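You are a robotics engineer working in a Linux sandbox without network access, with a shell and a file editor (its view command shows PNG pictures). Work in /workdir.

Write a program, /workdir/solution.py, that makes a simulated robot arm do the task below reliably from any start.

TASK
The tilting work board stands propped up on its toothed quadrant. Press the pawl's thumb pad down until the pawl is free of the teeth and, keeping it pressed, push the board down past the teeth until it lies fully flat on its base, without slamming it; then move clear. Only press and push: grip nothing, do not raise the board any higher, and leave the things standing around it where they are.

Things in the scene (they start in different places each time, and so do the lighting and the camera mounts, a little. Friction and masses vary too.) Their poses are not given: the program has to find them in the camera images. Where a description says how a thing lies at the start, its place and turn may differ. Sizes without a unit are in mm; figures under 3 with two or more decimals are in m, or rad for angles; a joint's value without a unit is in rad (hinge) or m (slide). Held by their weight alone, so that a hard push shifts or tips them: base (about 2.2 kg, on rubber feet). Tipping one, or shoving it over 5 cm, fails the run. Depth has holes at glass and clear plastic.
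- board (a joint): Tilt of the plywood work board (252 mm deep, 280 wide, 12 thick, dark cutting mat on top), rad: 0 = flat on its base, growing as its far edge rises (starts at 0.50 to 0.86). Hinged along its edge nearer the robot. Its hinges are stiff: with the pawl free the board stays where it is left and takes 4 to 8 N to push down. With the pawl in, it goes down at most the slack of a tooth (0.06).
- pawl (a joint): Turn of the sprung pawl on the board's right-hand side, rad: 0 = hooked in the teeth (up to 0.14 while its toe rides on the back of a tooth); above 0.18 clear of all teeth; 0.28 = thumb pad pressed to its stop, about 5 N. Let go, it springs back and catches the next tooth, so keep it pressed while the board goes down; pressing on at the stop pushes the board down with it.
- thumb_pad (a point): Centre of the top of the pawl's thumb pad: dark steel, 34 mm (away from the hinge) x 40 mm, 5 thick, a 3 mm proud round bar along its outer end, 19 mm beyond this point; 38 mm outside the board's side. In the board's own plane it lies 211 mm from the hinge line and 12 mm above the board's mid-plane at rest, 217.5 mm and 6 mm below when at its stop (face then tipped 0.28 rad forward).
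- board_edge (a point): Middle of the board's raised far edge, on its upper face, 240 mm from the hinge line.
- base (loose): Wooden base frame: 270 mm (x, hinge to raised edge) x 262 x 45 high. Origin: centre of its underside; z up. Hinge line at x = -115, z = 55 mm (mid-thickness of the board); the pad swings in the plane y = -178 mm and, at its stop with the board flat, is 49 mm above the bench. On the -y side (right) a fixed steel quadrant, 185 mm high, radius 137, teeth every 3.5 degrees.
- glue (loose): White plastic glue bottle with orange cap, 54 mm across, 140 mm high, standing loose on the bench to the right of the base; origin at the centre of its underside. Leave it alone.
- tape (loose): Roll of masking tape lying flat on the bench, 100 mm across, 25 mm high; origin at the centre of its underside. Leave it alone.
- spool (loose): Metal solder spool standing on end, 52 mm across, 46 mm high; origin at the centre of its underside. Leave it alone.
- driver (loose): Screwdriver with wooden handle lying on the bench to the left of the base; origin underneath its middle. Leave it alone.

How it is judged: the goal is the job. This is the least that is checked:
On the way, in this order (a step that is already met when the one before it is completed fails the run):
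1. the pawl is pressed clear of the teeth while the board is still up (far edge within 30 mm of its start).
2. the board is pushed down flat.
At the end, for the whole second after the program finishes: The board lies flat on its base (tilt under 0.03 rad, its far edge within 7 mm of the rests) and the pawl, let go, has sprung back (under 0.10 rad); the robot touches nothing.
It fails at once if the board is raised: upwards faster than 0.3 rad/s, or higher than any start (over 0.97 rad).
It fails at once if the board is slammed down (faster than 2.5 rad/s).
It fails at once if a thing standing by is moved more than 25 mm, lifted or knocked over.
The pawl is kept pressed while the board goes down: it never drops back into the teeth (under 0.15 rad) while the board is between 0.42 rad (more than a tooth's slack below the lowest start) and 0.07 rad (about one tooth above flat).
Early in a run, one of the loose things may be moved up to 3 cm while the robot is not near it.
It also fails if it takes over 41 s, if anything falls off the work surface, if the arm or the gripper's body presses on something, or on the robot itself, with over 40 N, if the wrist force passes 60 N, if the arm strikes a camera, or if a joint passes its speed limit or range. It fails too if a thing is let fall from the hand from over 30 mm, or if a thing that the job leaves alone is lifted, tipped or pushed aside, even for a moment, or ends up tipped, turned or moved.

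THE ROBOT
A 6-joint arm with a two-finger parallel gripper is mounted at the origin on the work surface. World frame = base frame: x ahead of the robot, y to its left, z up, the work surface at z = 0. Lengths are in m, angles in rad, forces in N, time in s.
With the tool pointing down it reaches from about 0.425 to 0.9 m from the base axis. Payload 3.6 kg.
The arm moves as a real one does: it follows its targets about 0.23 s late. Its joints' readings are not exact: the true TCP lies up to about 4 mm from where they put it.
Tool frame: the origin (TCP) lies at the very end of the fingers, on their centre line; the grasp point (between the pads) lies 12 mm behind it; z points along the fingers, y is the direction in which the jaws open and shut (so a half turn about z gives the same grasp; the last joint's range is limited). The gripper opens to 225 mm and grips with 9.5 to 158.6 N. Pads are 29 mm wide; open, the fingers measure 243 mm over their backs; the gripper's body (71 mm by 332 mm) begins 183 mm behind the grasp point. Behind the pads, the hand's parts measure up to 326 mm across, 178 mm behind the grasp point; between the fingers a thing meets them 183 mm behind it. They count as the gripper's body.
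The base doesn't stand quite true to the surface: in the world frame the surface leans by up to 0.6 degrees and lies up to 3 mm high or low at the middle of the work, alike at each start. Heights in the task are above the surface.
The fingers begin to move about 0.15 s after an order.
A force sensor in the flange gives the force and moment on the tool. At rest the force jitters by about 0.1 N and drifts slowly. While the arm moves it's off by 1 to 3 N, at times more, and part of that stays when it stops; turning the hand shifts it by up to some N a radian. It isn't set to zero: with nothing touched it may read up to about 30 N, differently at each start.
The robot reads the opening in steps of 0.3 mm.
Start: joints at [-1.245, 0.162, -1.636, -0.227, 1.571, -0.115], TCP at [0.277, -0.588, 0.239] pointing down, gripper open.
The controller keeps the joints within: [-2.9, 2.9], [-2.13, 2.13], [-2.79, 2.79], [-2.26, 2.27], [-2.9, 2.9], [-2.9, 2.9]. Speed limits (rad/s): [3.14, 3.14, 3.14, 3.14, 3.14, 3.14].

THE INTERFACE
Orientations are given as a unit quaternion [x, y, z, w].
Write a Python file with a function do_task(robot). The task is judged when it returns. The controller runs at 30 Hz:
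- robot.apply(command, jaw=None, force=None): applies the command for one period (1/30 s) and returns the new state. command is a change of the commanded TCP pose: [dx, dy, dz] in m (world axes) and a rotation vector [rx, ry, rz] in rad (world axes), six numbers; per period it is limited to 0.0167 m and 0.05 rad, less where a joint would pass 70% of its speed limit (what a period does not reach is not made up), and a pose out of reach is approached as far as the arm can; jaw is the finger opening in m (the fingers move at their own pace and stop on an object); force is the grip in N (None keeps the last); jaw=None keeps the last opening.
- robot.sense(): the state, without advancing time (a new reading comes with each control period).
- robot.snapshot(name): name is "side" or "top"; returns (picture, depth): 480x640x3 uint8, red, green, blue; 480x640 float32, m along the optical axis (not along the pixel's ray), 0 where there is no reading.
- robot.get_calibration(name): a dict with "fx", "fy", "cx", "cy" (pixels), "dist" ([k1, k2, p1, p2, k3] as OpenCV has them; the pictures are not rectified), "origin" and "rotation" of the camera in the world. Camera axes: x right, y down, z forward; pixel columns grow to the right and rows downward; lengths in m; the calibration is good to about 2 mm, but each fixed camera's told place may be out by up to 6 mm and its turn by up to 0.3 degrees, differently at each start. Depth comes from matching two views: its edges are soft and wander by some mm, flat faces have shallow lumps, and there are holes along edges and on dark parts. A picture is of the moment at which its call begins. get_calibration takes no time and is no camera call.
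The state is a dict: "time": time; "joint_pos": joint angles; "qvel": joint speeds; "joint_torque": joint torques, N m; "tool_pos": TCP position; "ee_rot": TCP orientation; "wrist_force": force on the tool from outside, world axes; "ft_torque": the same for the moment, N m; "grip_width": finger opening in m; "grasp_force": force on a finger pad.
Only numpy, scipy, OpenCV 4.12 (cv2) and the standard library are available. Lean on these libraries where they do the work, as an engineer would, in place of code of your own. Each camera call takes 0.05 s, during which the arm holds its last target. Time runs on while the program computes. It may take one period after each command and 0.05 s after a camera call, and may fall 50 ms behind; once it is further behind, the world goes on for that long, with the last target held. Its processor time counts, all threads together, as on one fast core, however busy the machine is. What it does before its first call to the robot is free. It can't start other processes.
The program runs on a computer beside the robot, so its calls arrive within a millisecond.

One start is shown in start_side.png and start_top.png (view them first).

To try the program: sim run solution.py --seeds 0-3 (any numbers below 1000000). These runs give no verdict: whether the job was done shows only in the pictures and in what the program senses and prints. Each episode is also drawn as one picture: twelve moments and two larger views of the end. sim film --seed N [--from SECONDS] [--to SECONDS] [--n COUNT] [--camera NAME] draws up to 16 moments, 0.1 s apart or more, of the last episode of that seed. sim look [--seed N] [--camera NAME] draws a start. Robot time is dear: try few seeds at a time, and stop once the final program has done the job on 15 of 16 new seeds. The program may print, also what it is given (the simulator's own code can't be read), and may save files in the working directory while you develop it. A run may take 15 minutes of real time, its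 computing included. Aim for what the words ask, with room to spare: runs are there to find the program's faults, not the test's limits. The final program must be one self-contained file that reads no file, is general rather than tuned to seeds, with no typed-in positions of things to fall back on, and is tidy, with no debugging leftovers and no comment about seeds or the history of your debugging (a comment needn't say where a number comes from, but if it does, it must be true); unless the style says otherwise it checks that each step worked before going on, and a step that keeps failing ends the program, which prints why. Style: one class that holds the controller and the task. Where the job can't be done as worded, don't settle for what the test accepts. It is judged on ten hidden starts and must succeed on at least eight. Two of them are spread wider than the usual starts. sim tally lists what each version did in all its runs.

View /workdir/start_side.png

View /workdir/start_top.png

```bash
cd /workdir; ls -la; sim --help; sim run --help; sim look --help; sim film --help; nproc; python3 -c "import matplotlib; print(1)"
```

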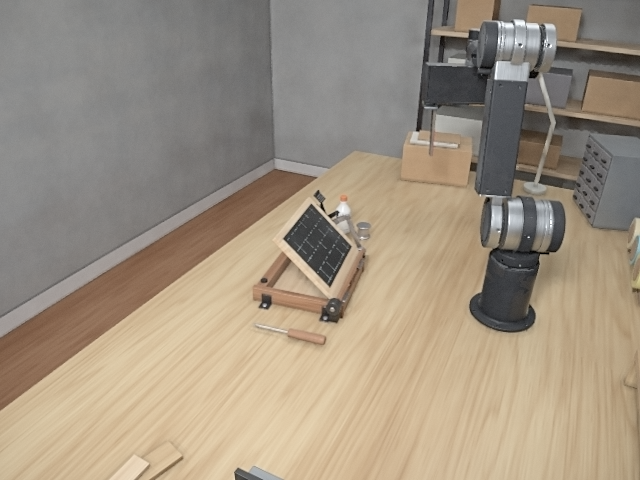

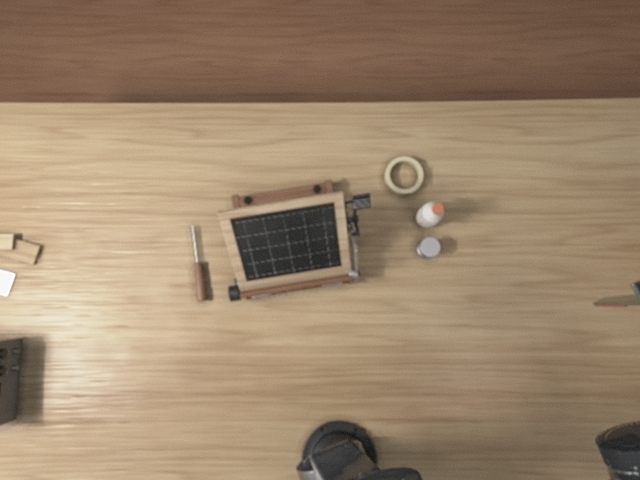

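```text
total 736
drwxr-xr-x  3 agent agent   4096 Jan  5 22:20 .
drwxr-xr-x 23 root  root    4096 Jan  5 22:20 ..
drwxr-xr-x  2 agent agent   4096 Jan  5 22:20 pics
-rw-r--r--  1 agent agent 379097 Jan  1  1970 start_side.png
-rw-r--r--  1 agent agent 357951 Jan  1  1970 start_top.png
usage: sim [-h] {run,look,film,tally} ...

positional arguments:
  {run,look,film,tally}

options:
  -h, --help            show this help message and exit
usage: sim run [-h] [--seeds SEEDS] [--film] program

positional arguments:
  program

options:
  -h, --help     show this help message and exit
  --seeds SEEDS
  --film
usage: sim look [-h] [--seed SEED] [--camera CAMERA]

options:
  -h, --help       show this help message and exit
  --seed SEED
  --camera CAMERA
usage: sim film [-h] [--seed SEED] [--from START] [--to STOP] [--n N]
                [--camera CAMERA]

options:
  -h, --help       show this help message and exit
  --seed SEED
  --from START
  --to STOP
  --n N
  --camera CAMERA
4
Traceback (most recent call last):
  File "<string>", line 1, in <module>
    import matplotlib; print(1)
    ^^^^^^^^^^^^^^^^^
ModuleNotFoundError: No module named 'matplotlib'
```

```bash
cd /workdir; mkdir -p data; cat > grab.py <<'E'
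import numpy as np, pickle, time
def do_task(robot):
    d={}
    for n in ("top","side"):
        d[n]=[robot.snapshot(n) for _ in range(4)]
        d[n+"_cal"]=robot.get_calibration(n)
    d["s"]=robot.sense()
    print(d["s"],d["top_cal"],d["side_cal"])
    fn="data/g_%08d.pkl"%int(abs(d["top_cal"]["origin"][0])*1e7)
    print(fn)
    pickle.dump(d,open(fn,"wb"))
E
sim run grab.py --seeds 0-5; ls data pics
```

```text
seed 0: ran (1.7 s)
  peaks (forces smoothed over 0.04 s; joint_speed as a share of its limit): {'wrist_N': 0.31, 'joint_speed': 0.0}
  printed:
    {'time': 0.4, 'joint_pos': array([-1.24531347,  0.16184685, -1.63630701, -0.22641727,  1.57076382,
           -0.11528038]), 'qvel': array([-4.29040858e-03,  1.30039373e-03,  3.36452818e-05, -1.98552165e-04,
            3.55658452e-03, -7.34602017e-04]), 'joint_torque': array([-3.35585427e-01, -6.35739095e+01,  4.79821933e+01, -1.10127667e+01,
           -1.20090852e-02, -3.28057674e-03]), 'tool_pos': array([ 0.27722937, -0.58760548,  0.23802135]), 'ee_rot': array([ 8.44579654e-01, -5.35429722e-01, -3.75697452e-04, -2.83087978e-04]), 'wrist_force': array([ 2.79173706,  4.9230246 , -7.55982055]), 'ft_torque': array([ 0.14818951, -0.02168752,  0.04055138]), 'grasp_force': 0.0, 'grip_width': 0.224985} {'fx': 500.3622300975537, 'fy': 500.3622300975537, 'cx': 315.0851582641554, 'cy': 240.82255779394353, 'dist': array([0.04671144, 0.        , 0.        , 0.        , 0.        ]), 'origin': array([0.35855998, 0.04846112, 1.28154811]), 'rotation': array([-0.70203219,  0.70722403, -0.05908972,  0.05910477])} {'fx': 485.42129244802834, 'fy': 485.42129244802834, 'cx': 320.9656907999259, 'cy': 231.36697082724862, 'dist': array([-0.09268205,  0.        ,  0.        ,  0.        ,  0.        ]), 'origin': array([-0.03421817,  1.18247628,  0.80759797]), 'rotation': array([-0.20588578,  0.82878437, -0.50634368,  0.11976472])}
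    data/g_03585599.pkl
seed 1: ran (1.7 s)
  peaks (forces smoothed over 0.04 s; joint_speed as a share of its limit): {'wrist_N': 0.31, 'joint_speed': 0.0}
  printed:
    {'time': 0.4, 'joint_pos': array([-1.24527424,  0.16185191, -1.6363052 , -0.22643189,  1.57082454,
           -0.11528463]), 'qvel': array([ 9.45476855e-06, -2.31502724e-03, -5.56178267e-04, -2.84578797e-03,
            2.35981384e-03,  8.07413694e-04]), 'joint_torque': array([-3.33390051e-01, -6.35377058e+01,  4.80095735e+01, -1.10236562e+01,
           -4.38531314e-02, -4.18218677e-03]), 'tool_pos': array([ 0.27727674, -0.58759304,  0.23802264]), 'ee_rot': array([ 8.44591287e-01, -5.35411376e-01, -3.52190365e-04, -3.03109616e-04]), 'wrist_force': array([ 0.87237703, -4.73581195, -1.83808496]), 'ft_torque': array([ 0.00555697, -0.00205596, -0.00404775]), 'grasp_force': 0.0, 'grip_width': 0.224985} {'fx': 500.3622300975537, 'fy': 500.3622300975537, 'cx': 315.0851582641554, 'cy': 240.82255779394353, 'dist': array([0.04671144, 0.        , 0.        , 0.        , 0.        ]), 'origin': array([0.34092827, 0.05898346, 1.30252765]), 'rotation': array([-0.69712586,  0.71153951, -0.0603998 ,  0.06386645])} {'fx': 485.42129244802834, 'fy': 485.42129244802834, 'cx': 320.9656907999259, 'cy': 231.36697082724862, 'dist': array([-0.09268205,  0.        ,  0.        ,  0.        ,  0.        ]), 'origin': array([-0.03473778,  1.19677071,  0.82204765]), 'rotation': array([-0.18787004,  0.83471736, -0.50142279,  0.12855726])}
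    data/g_03409282.pkl
seed 2: ran (1.7 s)
  peaks (forces smoothed over 0.04 s; joint_speed as a share of its limit): {'wrist_N': 0.31, 'joint_speed': 0.0}
  printed:
    {'time': 0.4, 'joint_pos': array([-1.24526327,  0.16185616, -1.63628222, -0.22639194,  1.57077966,
           -0.1152908 ]), 'qvel': array([ 0.00070013, -0.00042668,  0.00264928, -0.00230144, -0.00290613,
           -0.00121178]), 'joint_torque': array([-3.51646566e-01, -6.35714142e+01,  4.80174257e+01, -1.10254443e+01,
           -2.99285468e-03,  2.71053499e-02]), 'tool_pos': array([ 0.27726511, -0.58759085,  0.23802353]), 'ee_rot': array([ 8.44595876e-01, -5.35404128e-01, -3.74548239e-04, -2.92335830e-04]), 'wrist_force': array([ 0.10023923, -1.80479732, -6.52017907]), 'ft_torque': array([ 0.05535626, -0.10787386,  0.02272489]), 'grasp_force': 0.0, 'grip_width': 0.224985} {'fx': 500.3622300975537, 'fy': 500.3622300975537, 'cx': 315.0851582641554, 'cy': 240.82255779394353, 'dist': array([0.04671144, 0.        , 0.        , 0.        , 0.        ]), 'origin': array([0.3523256 , 0.07592595, 1.30794579]), 'rotation': array([ 0.71022825, -0.69865722,  0.06885817, -0.05208145])} {'fx': 485.42129244802834, 'fy': 485.42129244802834, 'cx': 320.9656907999259, 'cy': 231.36697082724862, 'dist': array([-0.09268205,  0.        ,  0.        ,  0.        ,  0.        ]), 'origin': array([-0.03859439,  1.20065   ,  0.84379096]), 'rotation': array([-0.20275426,  0.83238037, -0.50066895,  0.12395256])}
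    data/g_03523255.pkl
seed 3: ran (1.7 s)
  peaks (forces smoothed over 0.04 s; joint_speed as a share of its limit): {'wrist_N': 0.31, 'joint_speed': 0.0}
  printed:
    {'time': 0.4, 'joint_pos': array([-1.24526485,  0.16183232, -1.63631492, -0.22642919,  1.57078086,
           -0.11533989]), 'qvel': array([ 3.38340650e-04, -1.46737709e-04, -1.24710174e-03, -2.15315150e-03,
            6.01563134e-05,  2.47294966e-03]), 'joint_torque': array([-3.16592825e-01, -6.35398005e+01,  4.79860908e+01, -1.10333279e+01,
           -8.57276585e-03, -1.10214524e-03]), 'tool_pos': array([ 0.2772647 , -0.58759136,  0.23802903]), 'ee_rot': array([ 8.44608600e-01, -5.35384069e-01, -3.63128492e-04, -2.83882596e-04]), 'wrist_force': array([ 2.23496091, -0.02414501,  0.93964918]), 'ft_torque': array([ 0.00116581, -0.03571459,  0.01301059]), 'grasp_force': 0.0, 'grip_width': 0.224985} {'fx': 500.3622300975537, 'fy': 500.3622300975537, 'cx': 315.0851582641554, 'cy': 240.82255779394353, 'dist': array([0.04671144, 0.        , 0.        , 0.        , 0.        ]), 'origin': array([0.36534976, 0.05912548, 1.30889389]), 'rotation': array([ 0.71326724, -0.69731509,  0.04598857, -0.0537268 ])} {'fx': 485.42129244802834, 'fy': 485.42129244802834, 'cx': 320.9656907999259, 'cy': 231.36697082724862, 'dist': array([-0.09268205,  0.        ,  0.        ,  0.        ,  0.        ]), 'origin': array([-0.0546757 ,  1.20632905,  0.80822819]), 'rotation': array([-0.19871051,  0.82406026, -0.51624976,  0.12216791])}
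    data/g_03653497.pkl
seed 4: ran (1.7 s)
  peaks (forces smoothed over 0.04 s; joint_speed as a share of its limit): {'wrist_N': 0.31, 'joint_speed': 0.0}
  printed:
    {'time': 0.4, 'joint_pos': array([-1.24526878,  0.16184761, -1.63631089, -0.22641719,  1.57082824,
           -0.11530287]), 'qvel': array([ 0.0008232 ,  0.00117469,  0.00205004, -0.00131149,  0.00125611,
           -0.00120158]), 'joint_torque': array([-3.51805662e-01, -6.35327759e+01,  4.79917403e+01, -1.10008216e+01,
            3.93557011e-03, -1.11330970e-02]), 'tool_pos': array([ 0.2772787 , -0.58758333,  0.2380186 ]), 'ee_rot': array([ 8.44597629e-01, -5.35401365e-01, -3.57278134e-04, -3.09610713e-04]), 'wrist_force': array([-5.93599576, -0.80201786, -1.28630913]), 'ft_torque': array([-0.03632156,  0.15981273,  0.03897806]), 'grasp_force': 0.0, 'grip_width': 0.224985} {'fx': 500.3622300975537, 'fy': 500.3622300975537, 'cx': 315.0851582641554, 'cy': 240.82255779394353, 'dist': array([0.04671144, 0.        , 0.        , 0.        , 0.        ]), 'origin': array([0.34196415, 0.04587249, 1.30589146]), 'rotation': array([ 0.70798133, -0.70057507,  0.05677012, -0.06880524])} {'fx': 485.42129244802834, 'fy': 485.42129244802834, 'cx': 320.9656907999259, 'cy': 231.36697082724862, 'dist': array([-0.09268205,  0.        ,  0.        ,  0.        ,  0.        ]), 'origin': array([-0.01919162,  1.16959281,  0.83661879]), 'rotation': array([-0.19140175,  0.83732561, -0.49898865,  0.11515867])}
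    data/g_03419641.pkl
seed 5: ran (1.7 s)
  peaks (forces smoothed over 0.04 s; joint_speed as a share of its limit): {'wrist_N': 0.31, 'joint_speed': 0.0}
  printed:
    {'time': 0.4, 'joint_pos': array([-1.24529149,  0.16186834, -1.63626661, -0.22642395,  1.5708303 ,
           -0.1153165 ]), 'qvel': array([ 0.00205836,  0.00275292,  0.00053111, -0.00035351, -0.00124007,
           -0.00050604]), 'joint_torque': array([-3.20935657e-01, -6.35604906e+01,  4.79728899e+01, -1.10071836e+01,
            4.06437449e-03,  8.88884556e-03]), 'tool_pos': array([ 0.27727327, -0.58761057,  0.23803237]), 'ee_rot': array([ 8.44595204e-01, -5.35405204e-01, -3.44837198e-04, -3.00882594e-04]), 'wrist_force': array([ 1.0895378 , -5.57409483, -0.84247813]), 'ft_torque': array([-0.38561812, -0.04185688, -0.15621592]), 'grasp_force': 0.0, 'grip_width': 0.224985} {'fx': 500.3622300975537, 'fy': 500.3622300975537, 'cx': 315.0851582641554, 'cy': 240.82255779394353, 'dist': array([0.04671144, 0.        , 0.        , 0.        , 0.        ]), 'origin': array([0.35093474, 0.0708478 , 1.29367737]), 'rotation': array([-0.69942352,  0.71000565, -0.06308723,  0.05214145])} {'fx': 485.42129244802834, 'fy': 485.42129244802834, 'cx': 320.9656907999259, 'cy': 231.36697082724862, 'dist': array([-0.09268205,  0.        ,  0.        ,  0.        ,  0.        ]), 'origin': array([-0.05174489,  1.19344684,  0.82738321]), 'rotation': array([-0.18763534,  0.83102537, -0.50634311,  0.13344085])}
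    data/g_03509347.pkl
6 run
data:
g_03409282.pkl
g_03419641.pkl
g_03509347.pkl
g_03523255.pkl
g_03585599.pkl
g_03653497.pkl

pics:
```

```bash
cd /workdir; i=0; for f in 03585599 03409282 03523255 03653497 03419641 03509347; do mv data/g_$f.pkl data/s$i.pkl; i=$((i+1)); done
cat > v.py <<'E'
import numpy as np,pickle,cv2
from scipy.spatial.transform import Rotation as R
def cloud(dep,c):
    K=np.array([[c['fx'],0,c['cx']],[0,c['fy'],c['cy']],[0,0,1]])
    u,v=np.meshgrid(np.arange(640.),np.arange(480.))
    n=cv2.undistortPoints(np.stack([u,v],-1).reshape(-1,1,2),K,c['dist']).reshape(480,640,2)
    r=np.dstack([n,np.ones((480,640))])@R.from_quat(c['rotation']).as_matrix().T
    return r*dep[...,None]+c['origin']
if __name__=="__main__":
  rows=[]
  for s in range(6):
    d=pickle.load(open(f'data/s{s}.pkl','rb'))
    row=[]
    for n,(x,y) in (('top',(190,110)),('side',(200,130))):
        im,dep=d[n][0]
        P=cloud(dep,d[n+'_cal'])
        h=cv2.applyColorMap(np.clip(P[...,2]/0.28*255,0,255).astype(np.uint8),cv2.COLORMAP_TURBO);h[dep==0]=0
        for a in (im[...,::-1],h): row.append(cv2.resize(a[y:y+220,x:x+260],None,fx=2,fy=2,interpolation=cv2.INTER_CUBIC))
    rows.append(np.hstack(row))
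  cv2.imwrite('a.png',np.vstack(rows[:3]));cv2.imwrite('b.png',np.vstack(rows[3:]))
E
python3 v.py
```

View /workdir/a.png

View /workdir/b.png

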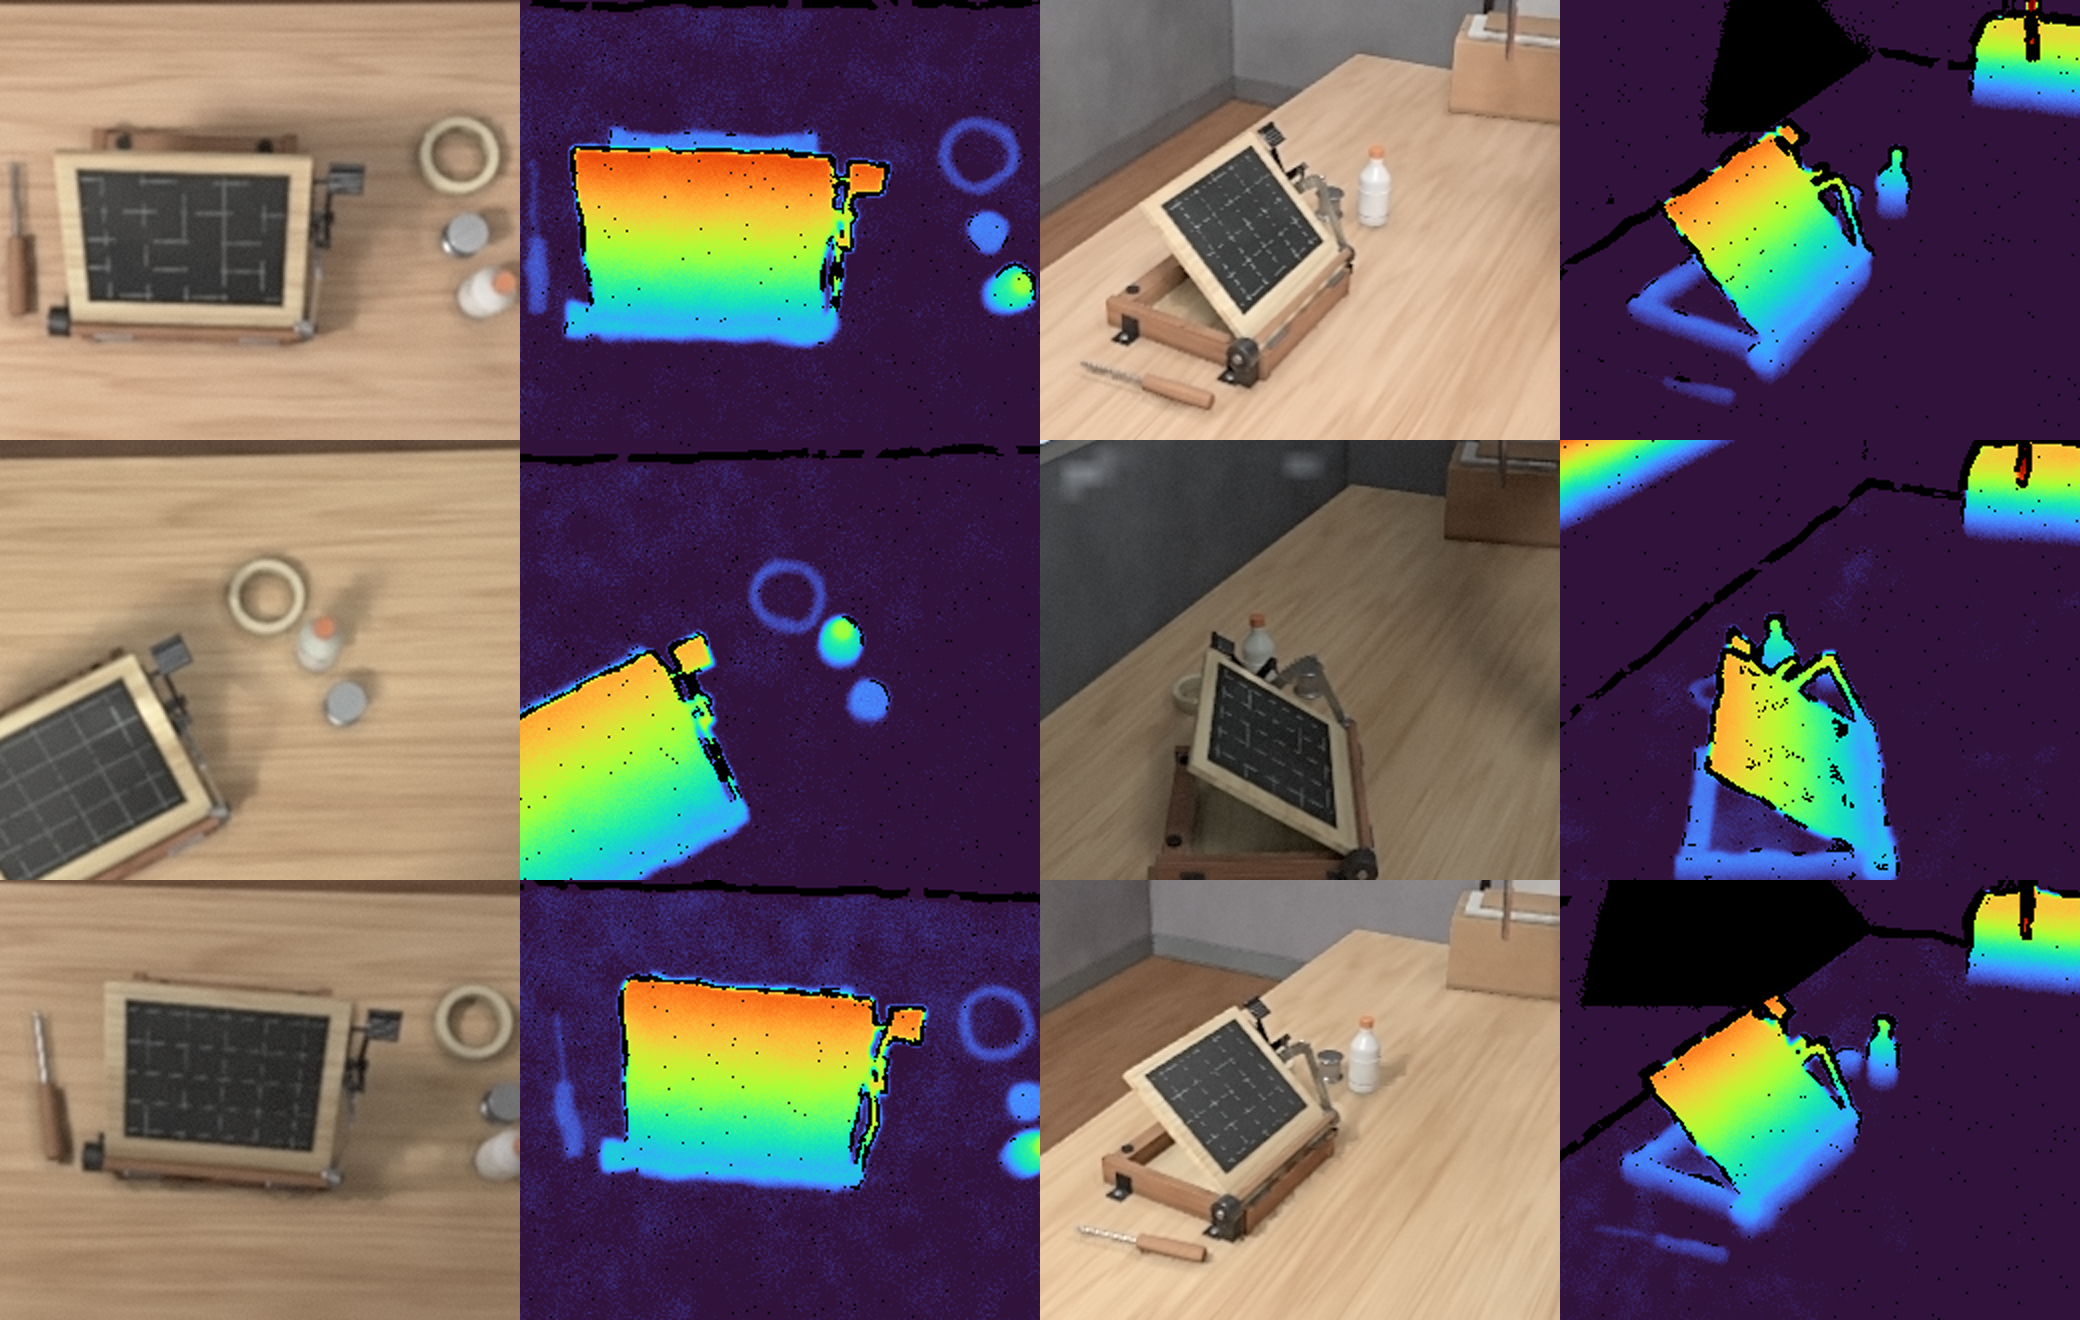

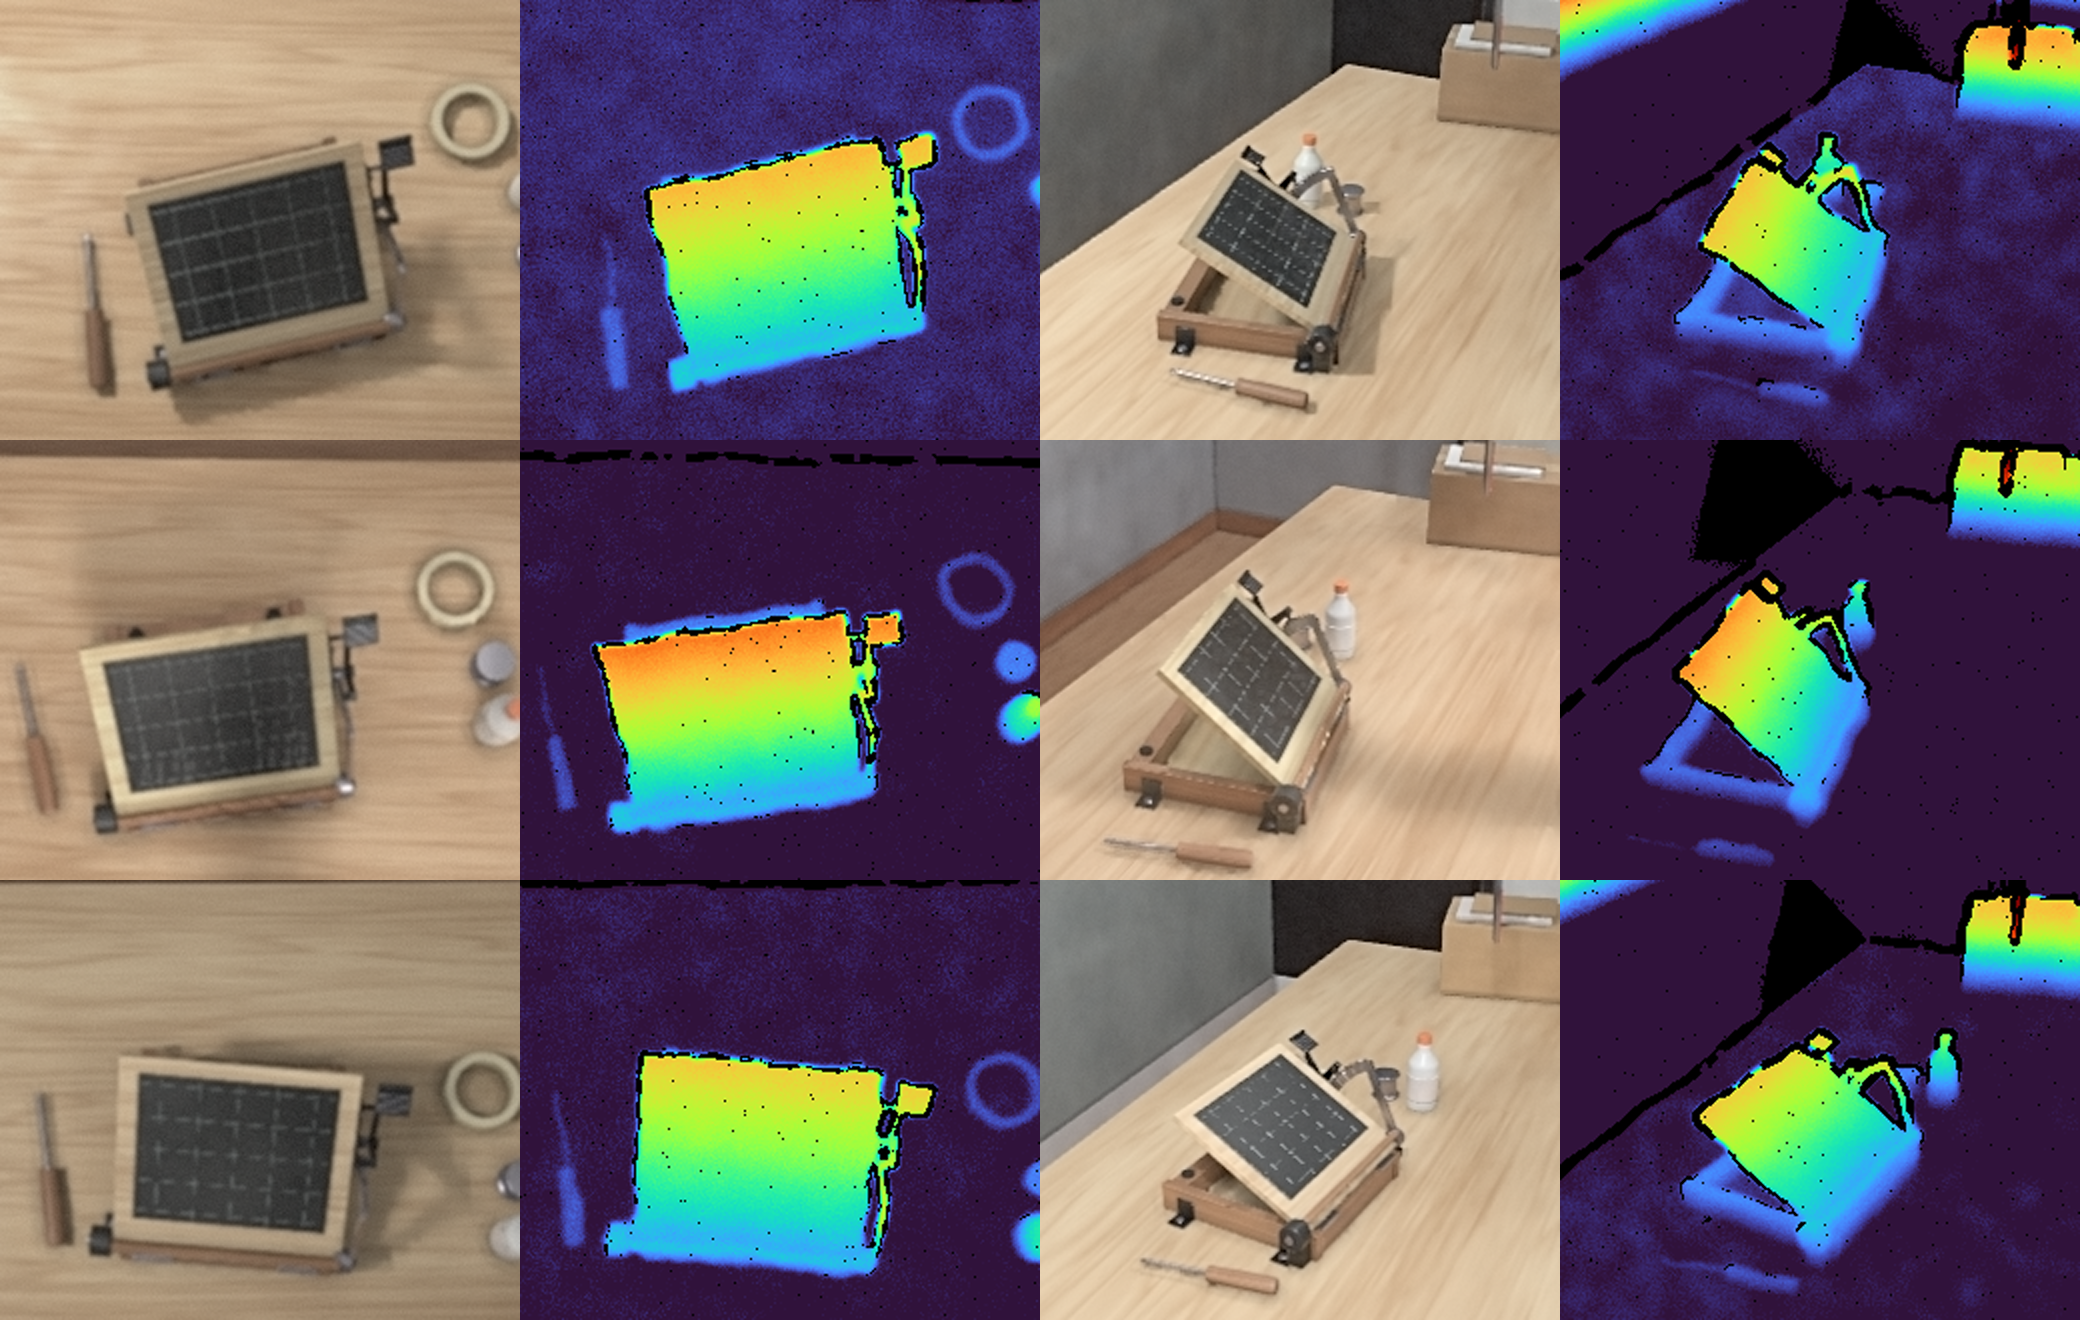

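```bash
cd /workdir; cat > p.py <<'E'
import numpy as np,pickle,cv2
from v import *
from scipy import ndimage as ni
np.set_printoptions(precision=4,suppress=True)
def plane(p,tols):
    k=np.ones(len(p),bool)
    for t in tols:
        c=p[k].mean(0);n=np.linalg.eigh(np.cov(p[k].T))[1][:,0];n*=np.sign(n[2])
        k=abs((p-c)@n)<t
    return c,n,k
def proj(p,c):
    K=np.array([[c['fx'],0,c['cx']],[0,c['fy'],c['cy']],[0,0,1]])
    q=R.from_quat(c['rotation']).inv().apply(p.reshape(-1,3)-c['origin'])
    return cv2.projectPoints(q,np.zeros(3),np.zeros(3),K,c['dist'])[0].reshape(p.shape[:-1]+(2,)).astype(np.float32)
rows=[]
for s in range(6):
    d=pickle.load(open(f'data/s{s}.pkl','rb'));row=[]
    for cam in('top','side'):
        D=np.array([x[1] for x in d[cam]]);cnt=(D>0).sum(0);dep=D.sum(0)/np.maximum(cnt,1)
        im=np.mean([x[0] for x in d[cam]],0).astype(np.uint8)
        P=cloud(dep,d[cam+'_cal']);ok=(dep>0)&(P[...,0]>.25)&(P[...,0]<1)&(abs(P[...,1])<.5)
        tc,tn,k=plane(P[ok&(abs(P[...,2])<.02)],[.008,.005,.004])
        H=(P-tc)@tn
        m=ni.binary_opening(ni.binary_closing(ok&(H>.08)&(H<.3)),iterations=5)
        l,n=ni.label(m);m=l==np.argmax(np.bincount(l.ravel())[1:])+1
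        c,n,k=plane(P[ni.binary_erosion(m,iterations=3)&ok],[.01,.005,.003,.003])
        th=np.arccos(n@tn);ey=np.cross(n,tn);ey/=np.linalg.norm(ey);eu=np.cross(ey,n)
        mid=c-.006*n;h=mid-eu*((mid-tc)@tn-.055)/(eu@tn)
        L=(P-h)@np.array([eu,ey,n]).T
        on=ok&(abs(L[...,2]-.006)<.004)&m
        q=L[on];y0,y1=np.percentile(q[:,1],[2,98]);h=h+ey*(y0+y1)/2
        print(s,cam,'table',tn,round(tc[2]-(np.array([.6,0])-tc[:2])@tn[:2],4),'th %.3f yaw %.3f'%(th,np.arctan2(-ey[0],ey[1])),h,'w %.4f far %.4f'%((y1-y0)/.96,np.percentile(q[:,0],99.5)),'pad',h+.211*eu-.178*ey+.012*n)
        U,V=np.meshgrid(np.arange(280,-40,-.75),np.arange(180,-230,-.75),indexing='ij')
        W=h+U[...,None]*eu/1e3+V[...,None]*ey/1e3+.006*n
        r=cv2.remap(im[...,::-1].copy(),proj(W,d[cam+'_cal']),None,cv2.INTER_CUBIC)
        px=lambda u,v:(int((180-v)/.75),int((280-u)/.75))
        cv2.rectangle(r,px(240,140),px(-12,-140),(0,255,0));cv2.rectangle(r,px(228,-158),px(194,-198),(0,0,255))
        row.append(r)
    rows.append(np.hstack(row))
cv2.imwrite('a.png',np.hstack([np.vstack(rows[:3]),np.vstack(rows[3:])]))
E
python3 p.py
```

View /workdir/a.png

```text
0 top table [-0.0059 -0.0043  1.    ] -0.0004 th 0.787 yaw -0.036 [0.4858 0.1274 0.0545] w 0.2694 far 0.2410 pad [ 0.6189 -0.0562  0.2124]
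0 side table [-0.001  -0.0062  1.    ] -0.01 th 0.795 yaw -0.025 [0.4819 0.1291 0.0457] w 0.2697 far 0.2322 pad [ 0.6164 -0.0534  0.2037]
1 top table [-0.0037 -0.0074  1.    ] -0.0014 th 0.606 yaw 0.464 [0.3589 0.2306 0.0545] w 0.2722 far 0.2399 pad [0.5871 0.145  0.1846]
1 side table [-0.0021 -0.0032  1.    ] -0.0034 th 0.620 yaw 0.450 [0.3595 0.2347 0.0519] w 0.2643 far 0.2361 pad [0.585  0.1456 0.1845]
2 top table [-0.0091 -0.0025  1.    ] 0.0021 th 0.716 yaw -0.059 [0.5341 0.0847 0.0567] w 0.2785 far 0.2384 pad [ 0.6734 -0.1023  0.205 ]
2 side table [-0.0089 -0.0062  0.9999] -0.0028 th 0.709 yaw -0.071 [0.5366 0.1031 0.0523] w 0.2649 far 0.2314 pad [ 0.6747 -0.0861  0.1988]
3 top table [-0.0054  0.0008  1.    ] 0.0077 th 0.532 yaw 0.246 [0.4345 0.0328 0.0618] w 0.2659 far 0.2382 pad [ 0.6477 -0.0971  0.1804]
3 side table [-0.0058  0.0013  1.    ] 0.0048 th 0.542 yaw 0.245 [0.435  0.0468 0.0588] w 0.2624 far 0.2301 pad [ 0.6467 -0.0834  0.1793]
4 top table [-0.0041 -0.0024  1.    ] -0.0027 th 0.715 yaw 0.149 [0.4388 0.0935 0.0519] w 0.2672 far 0.2389 pad [ 0.6144 -0.0605  0.1996]
4 side table [-0.0032 -0.0064  1.    ] -0.0104 th 0.722 yaw 0.169 [0.4469 0.0992 0.0447] w 0.2659 far 0.2324 pad [ 0.6247 -0.0519  0.1929]
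5 top table [-0.0058 -0.0031  1.    ] -0.0001 th 0.511 yaw -0.106 [0.4143 0.0797 0.0541] w 0.2727 far 0.2402 pad [ 0.572  -0.1165  0.1681]
5 side table [-0.007  -0.0061  1.    ] 0.0006 th 0.516 yaw -0.092 [0.4183 0.0904 0.0548] w 0.2670 far 0.2321 pad [ 0.578  -0.1039  0.1694]
```

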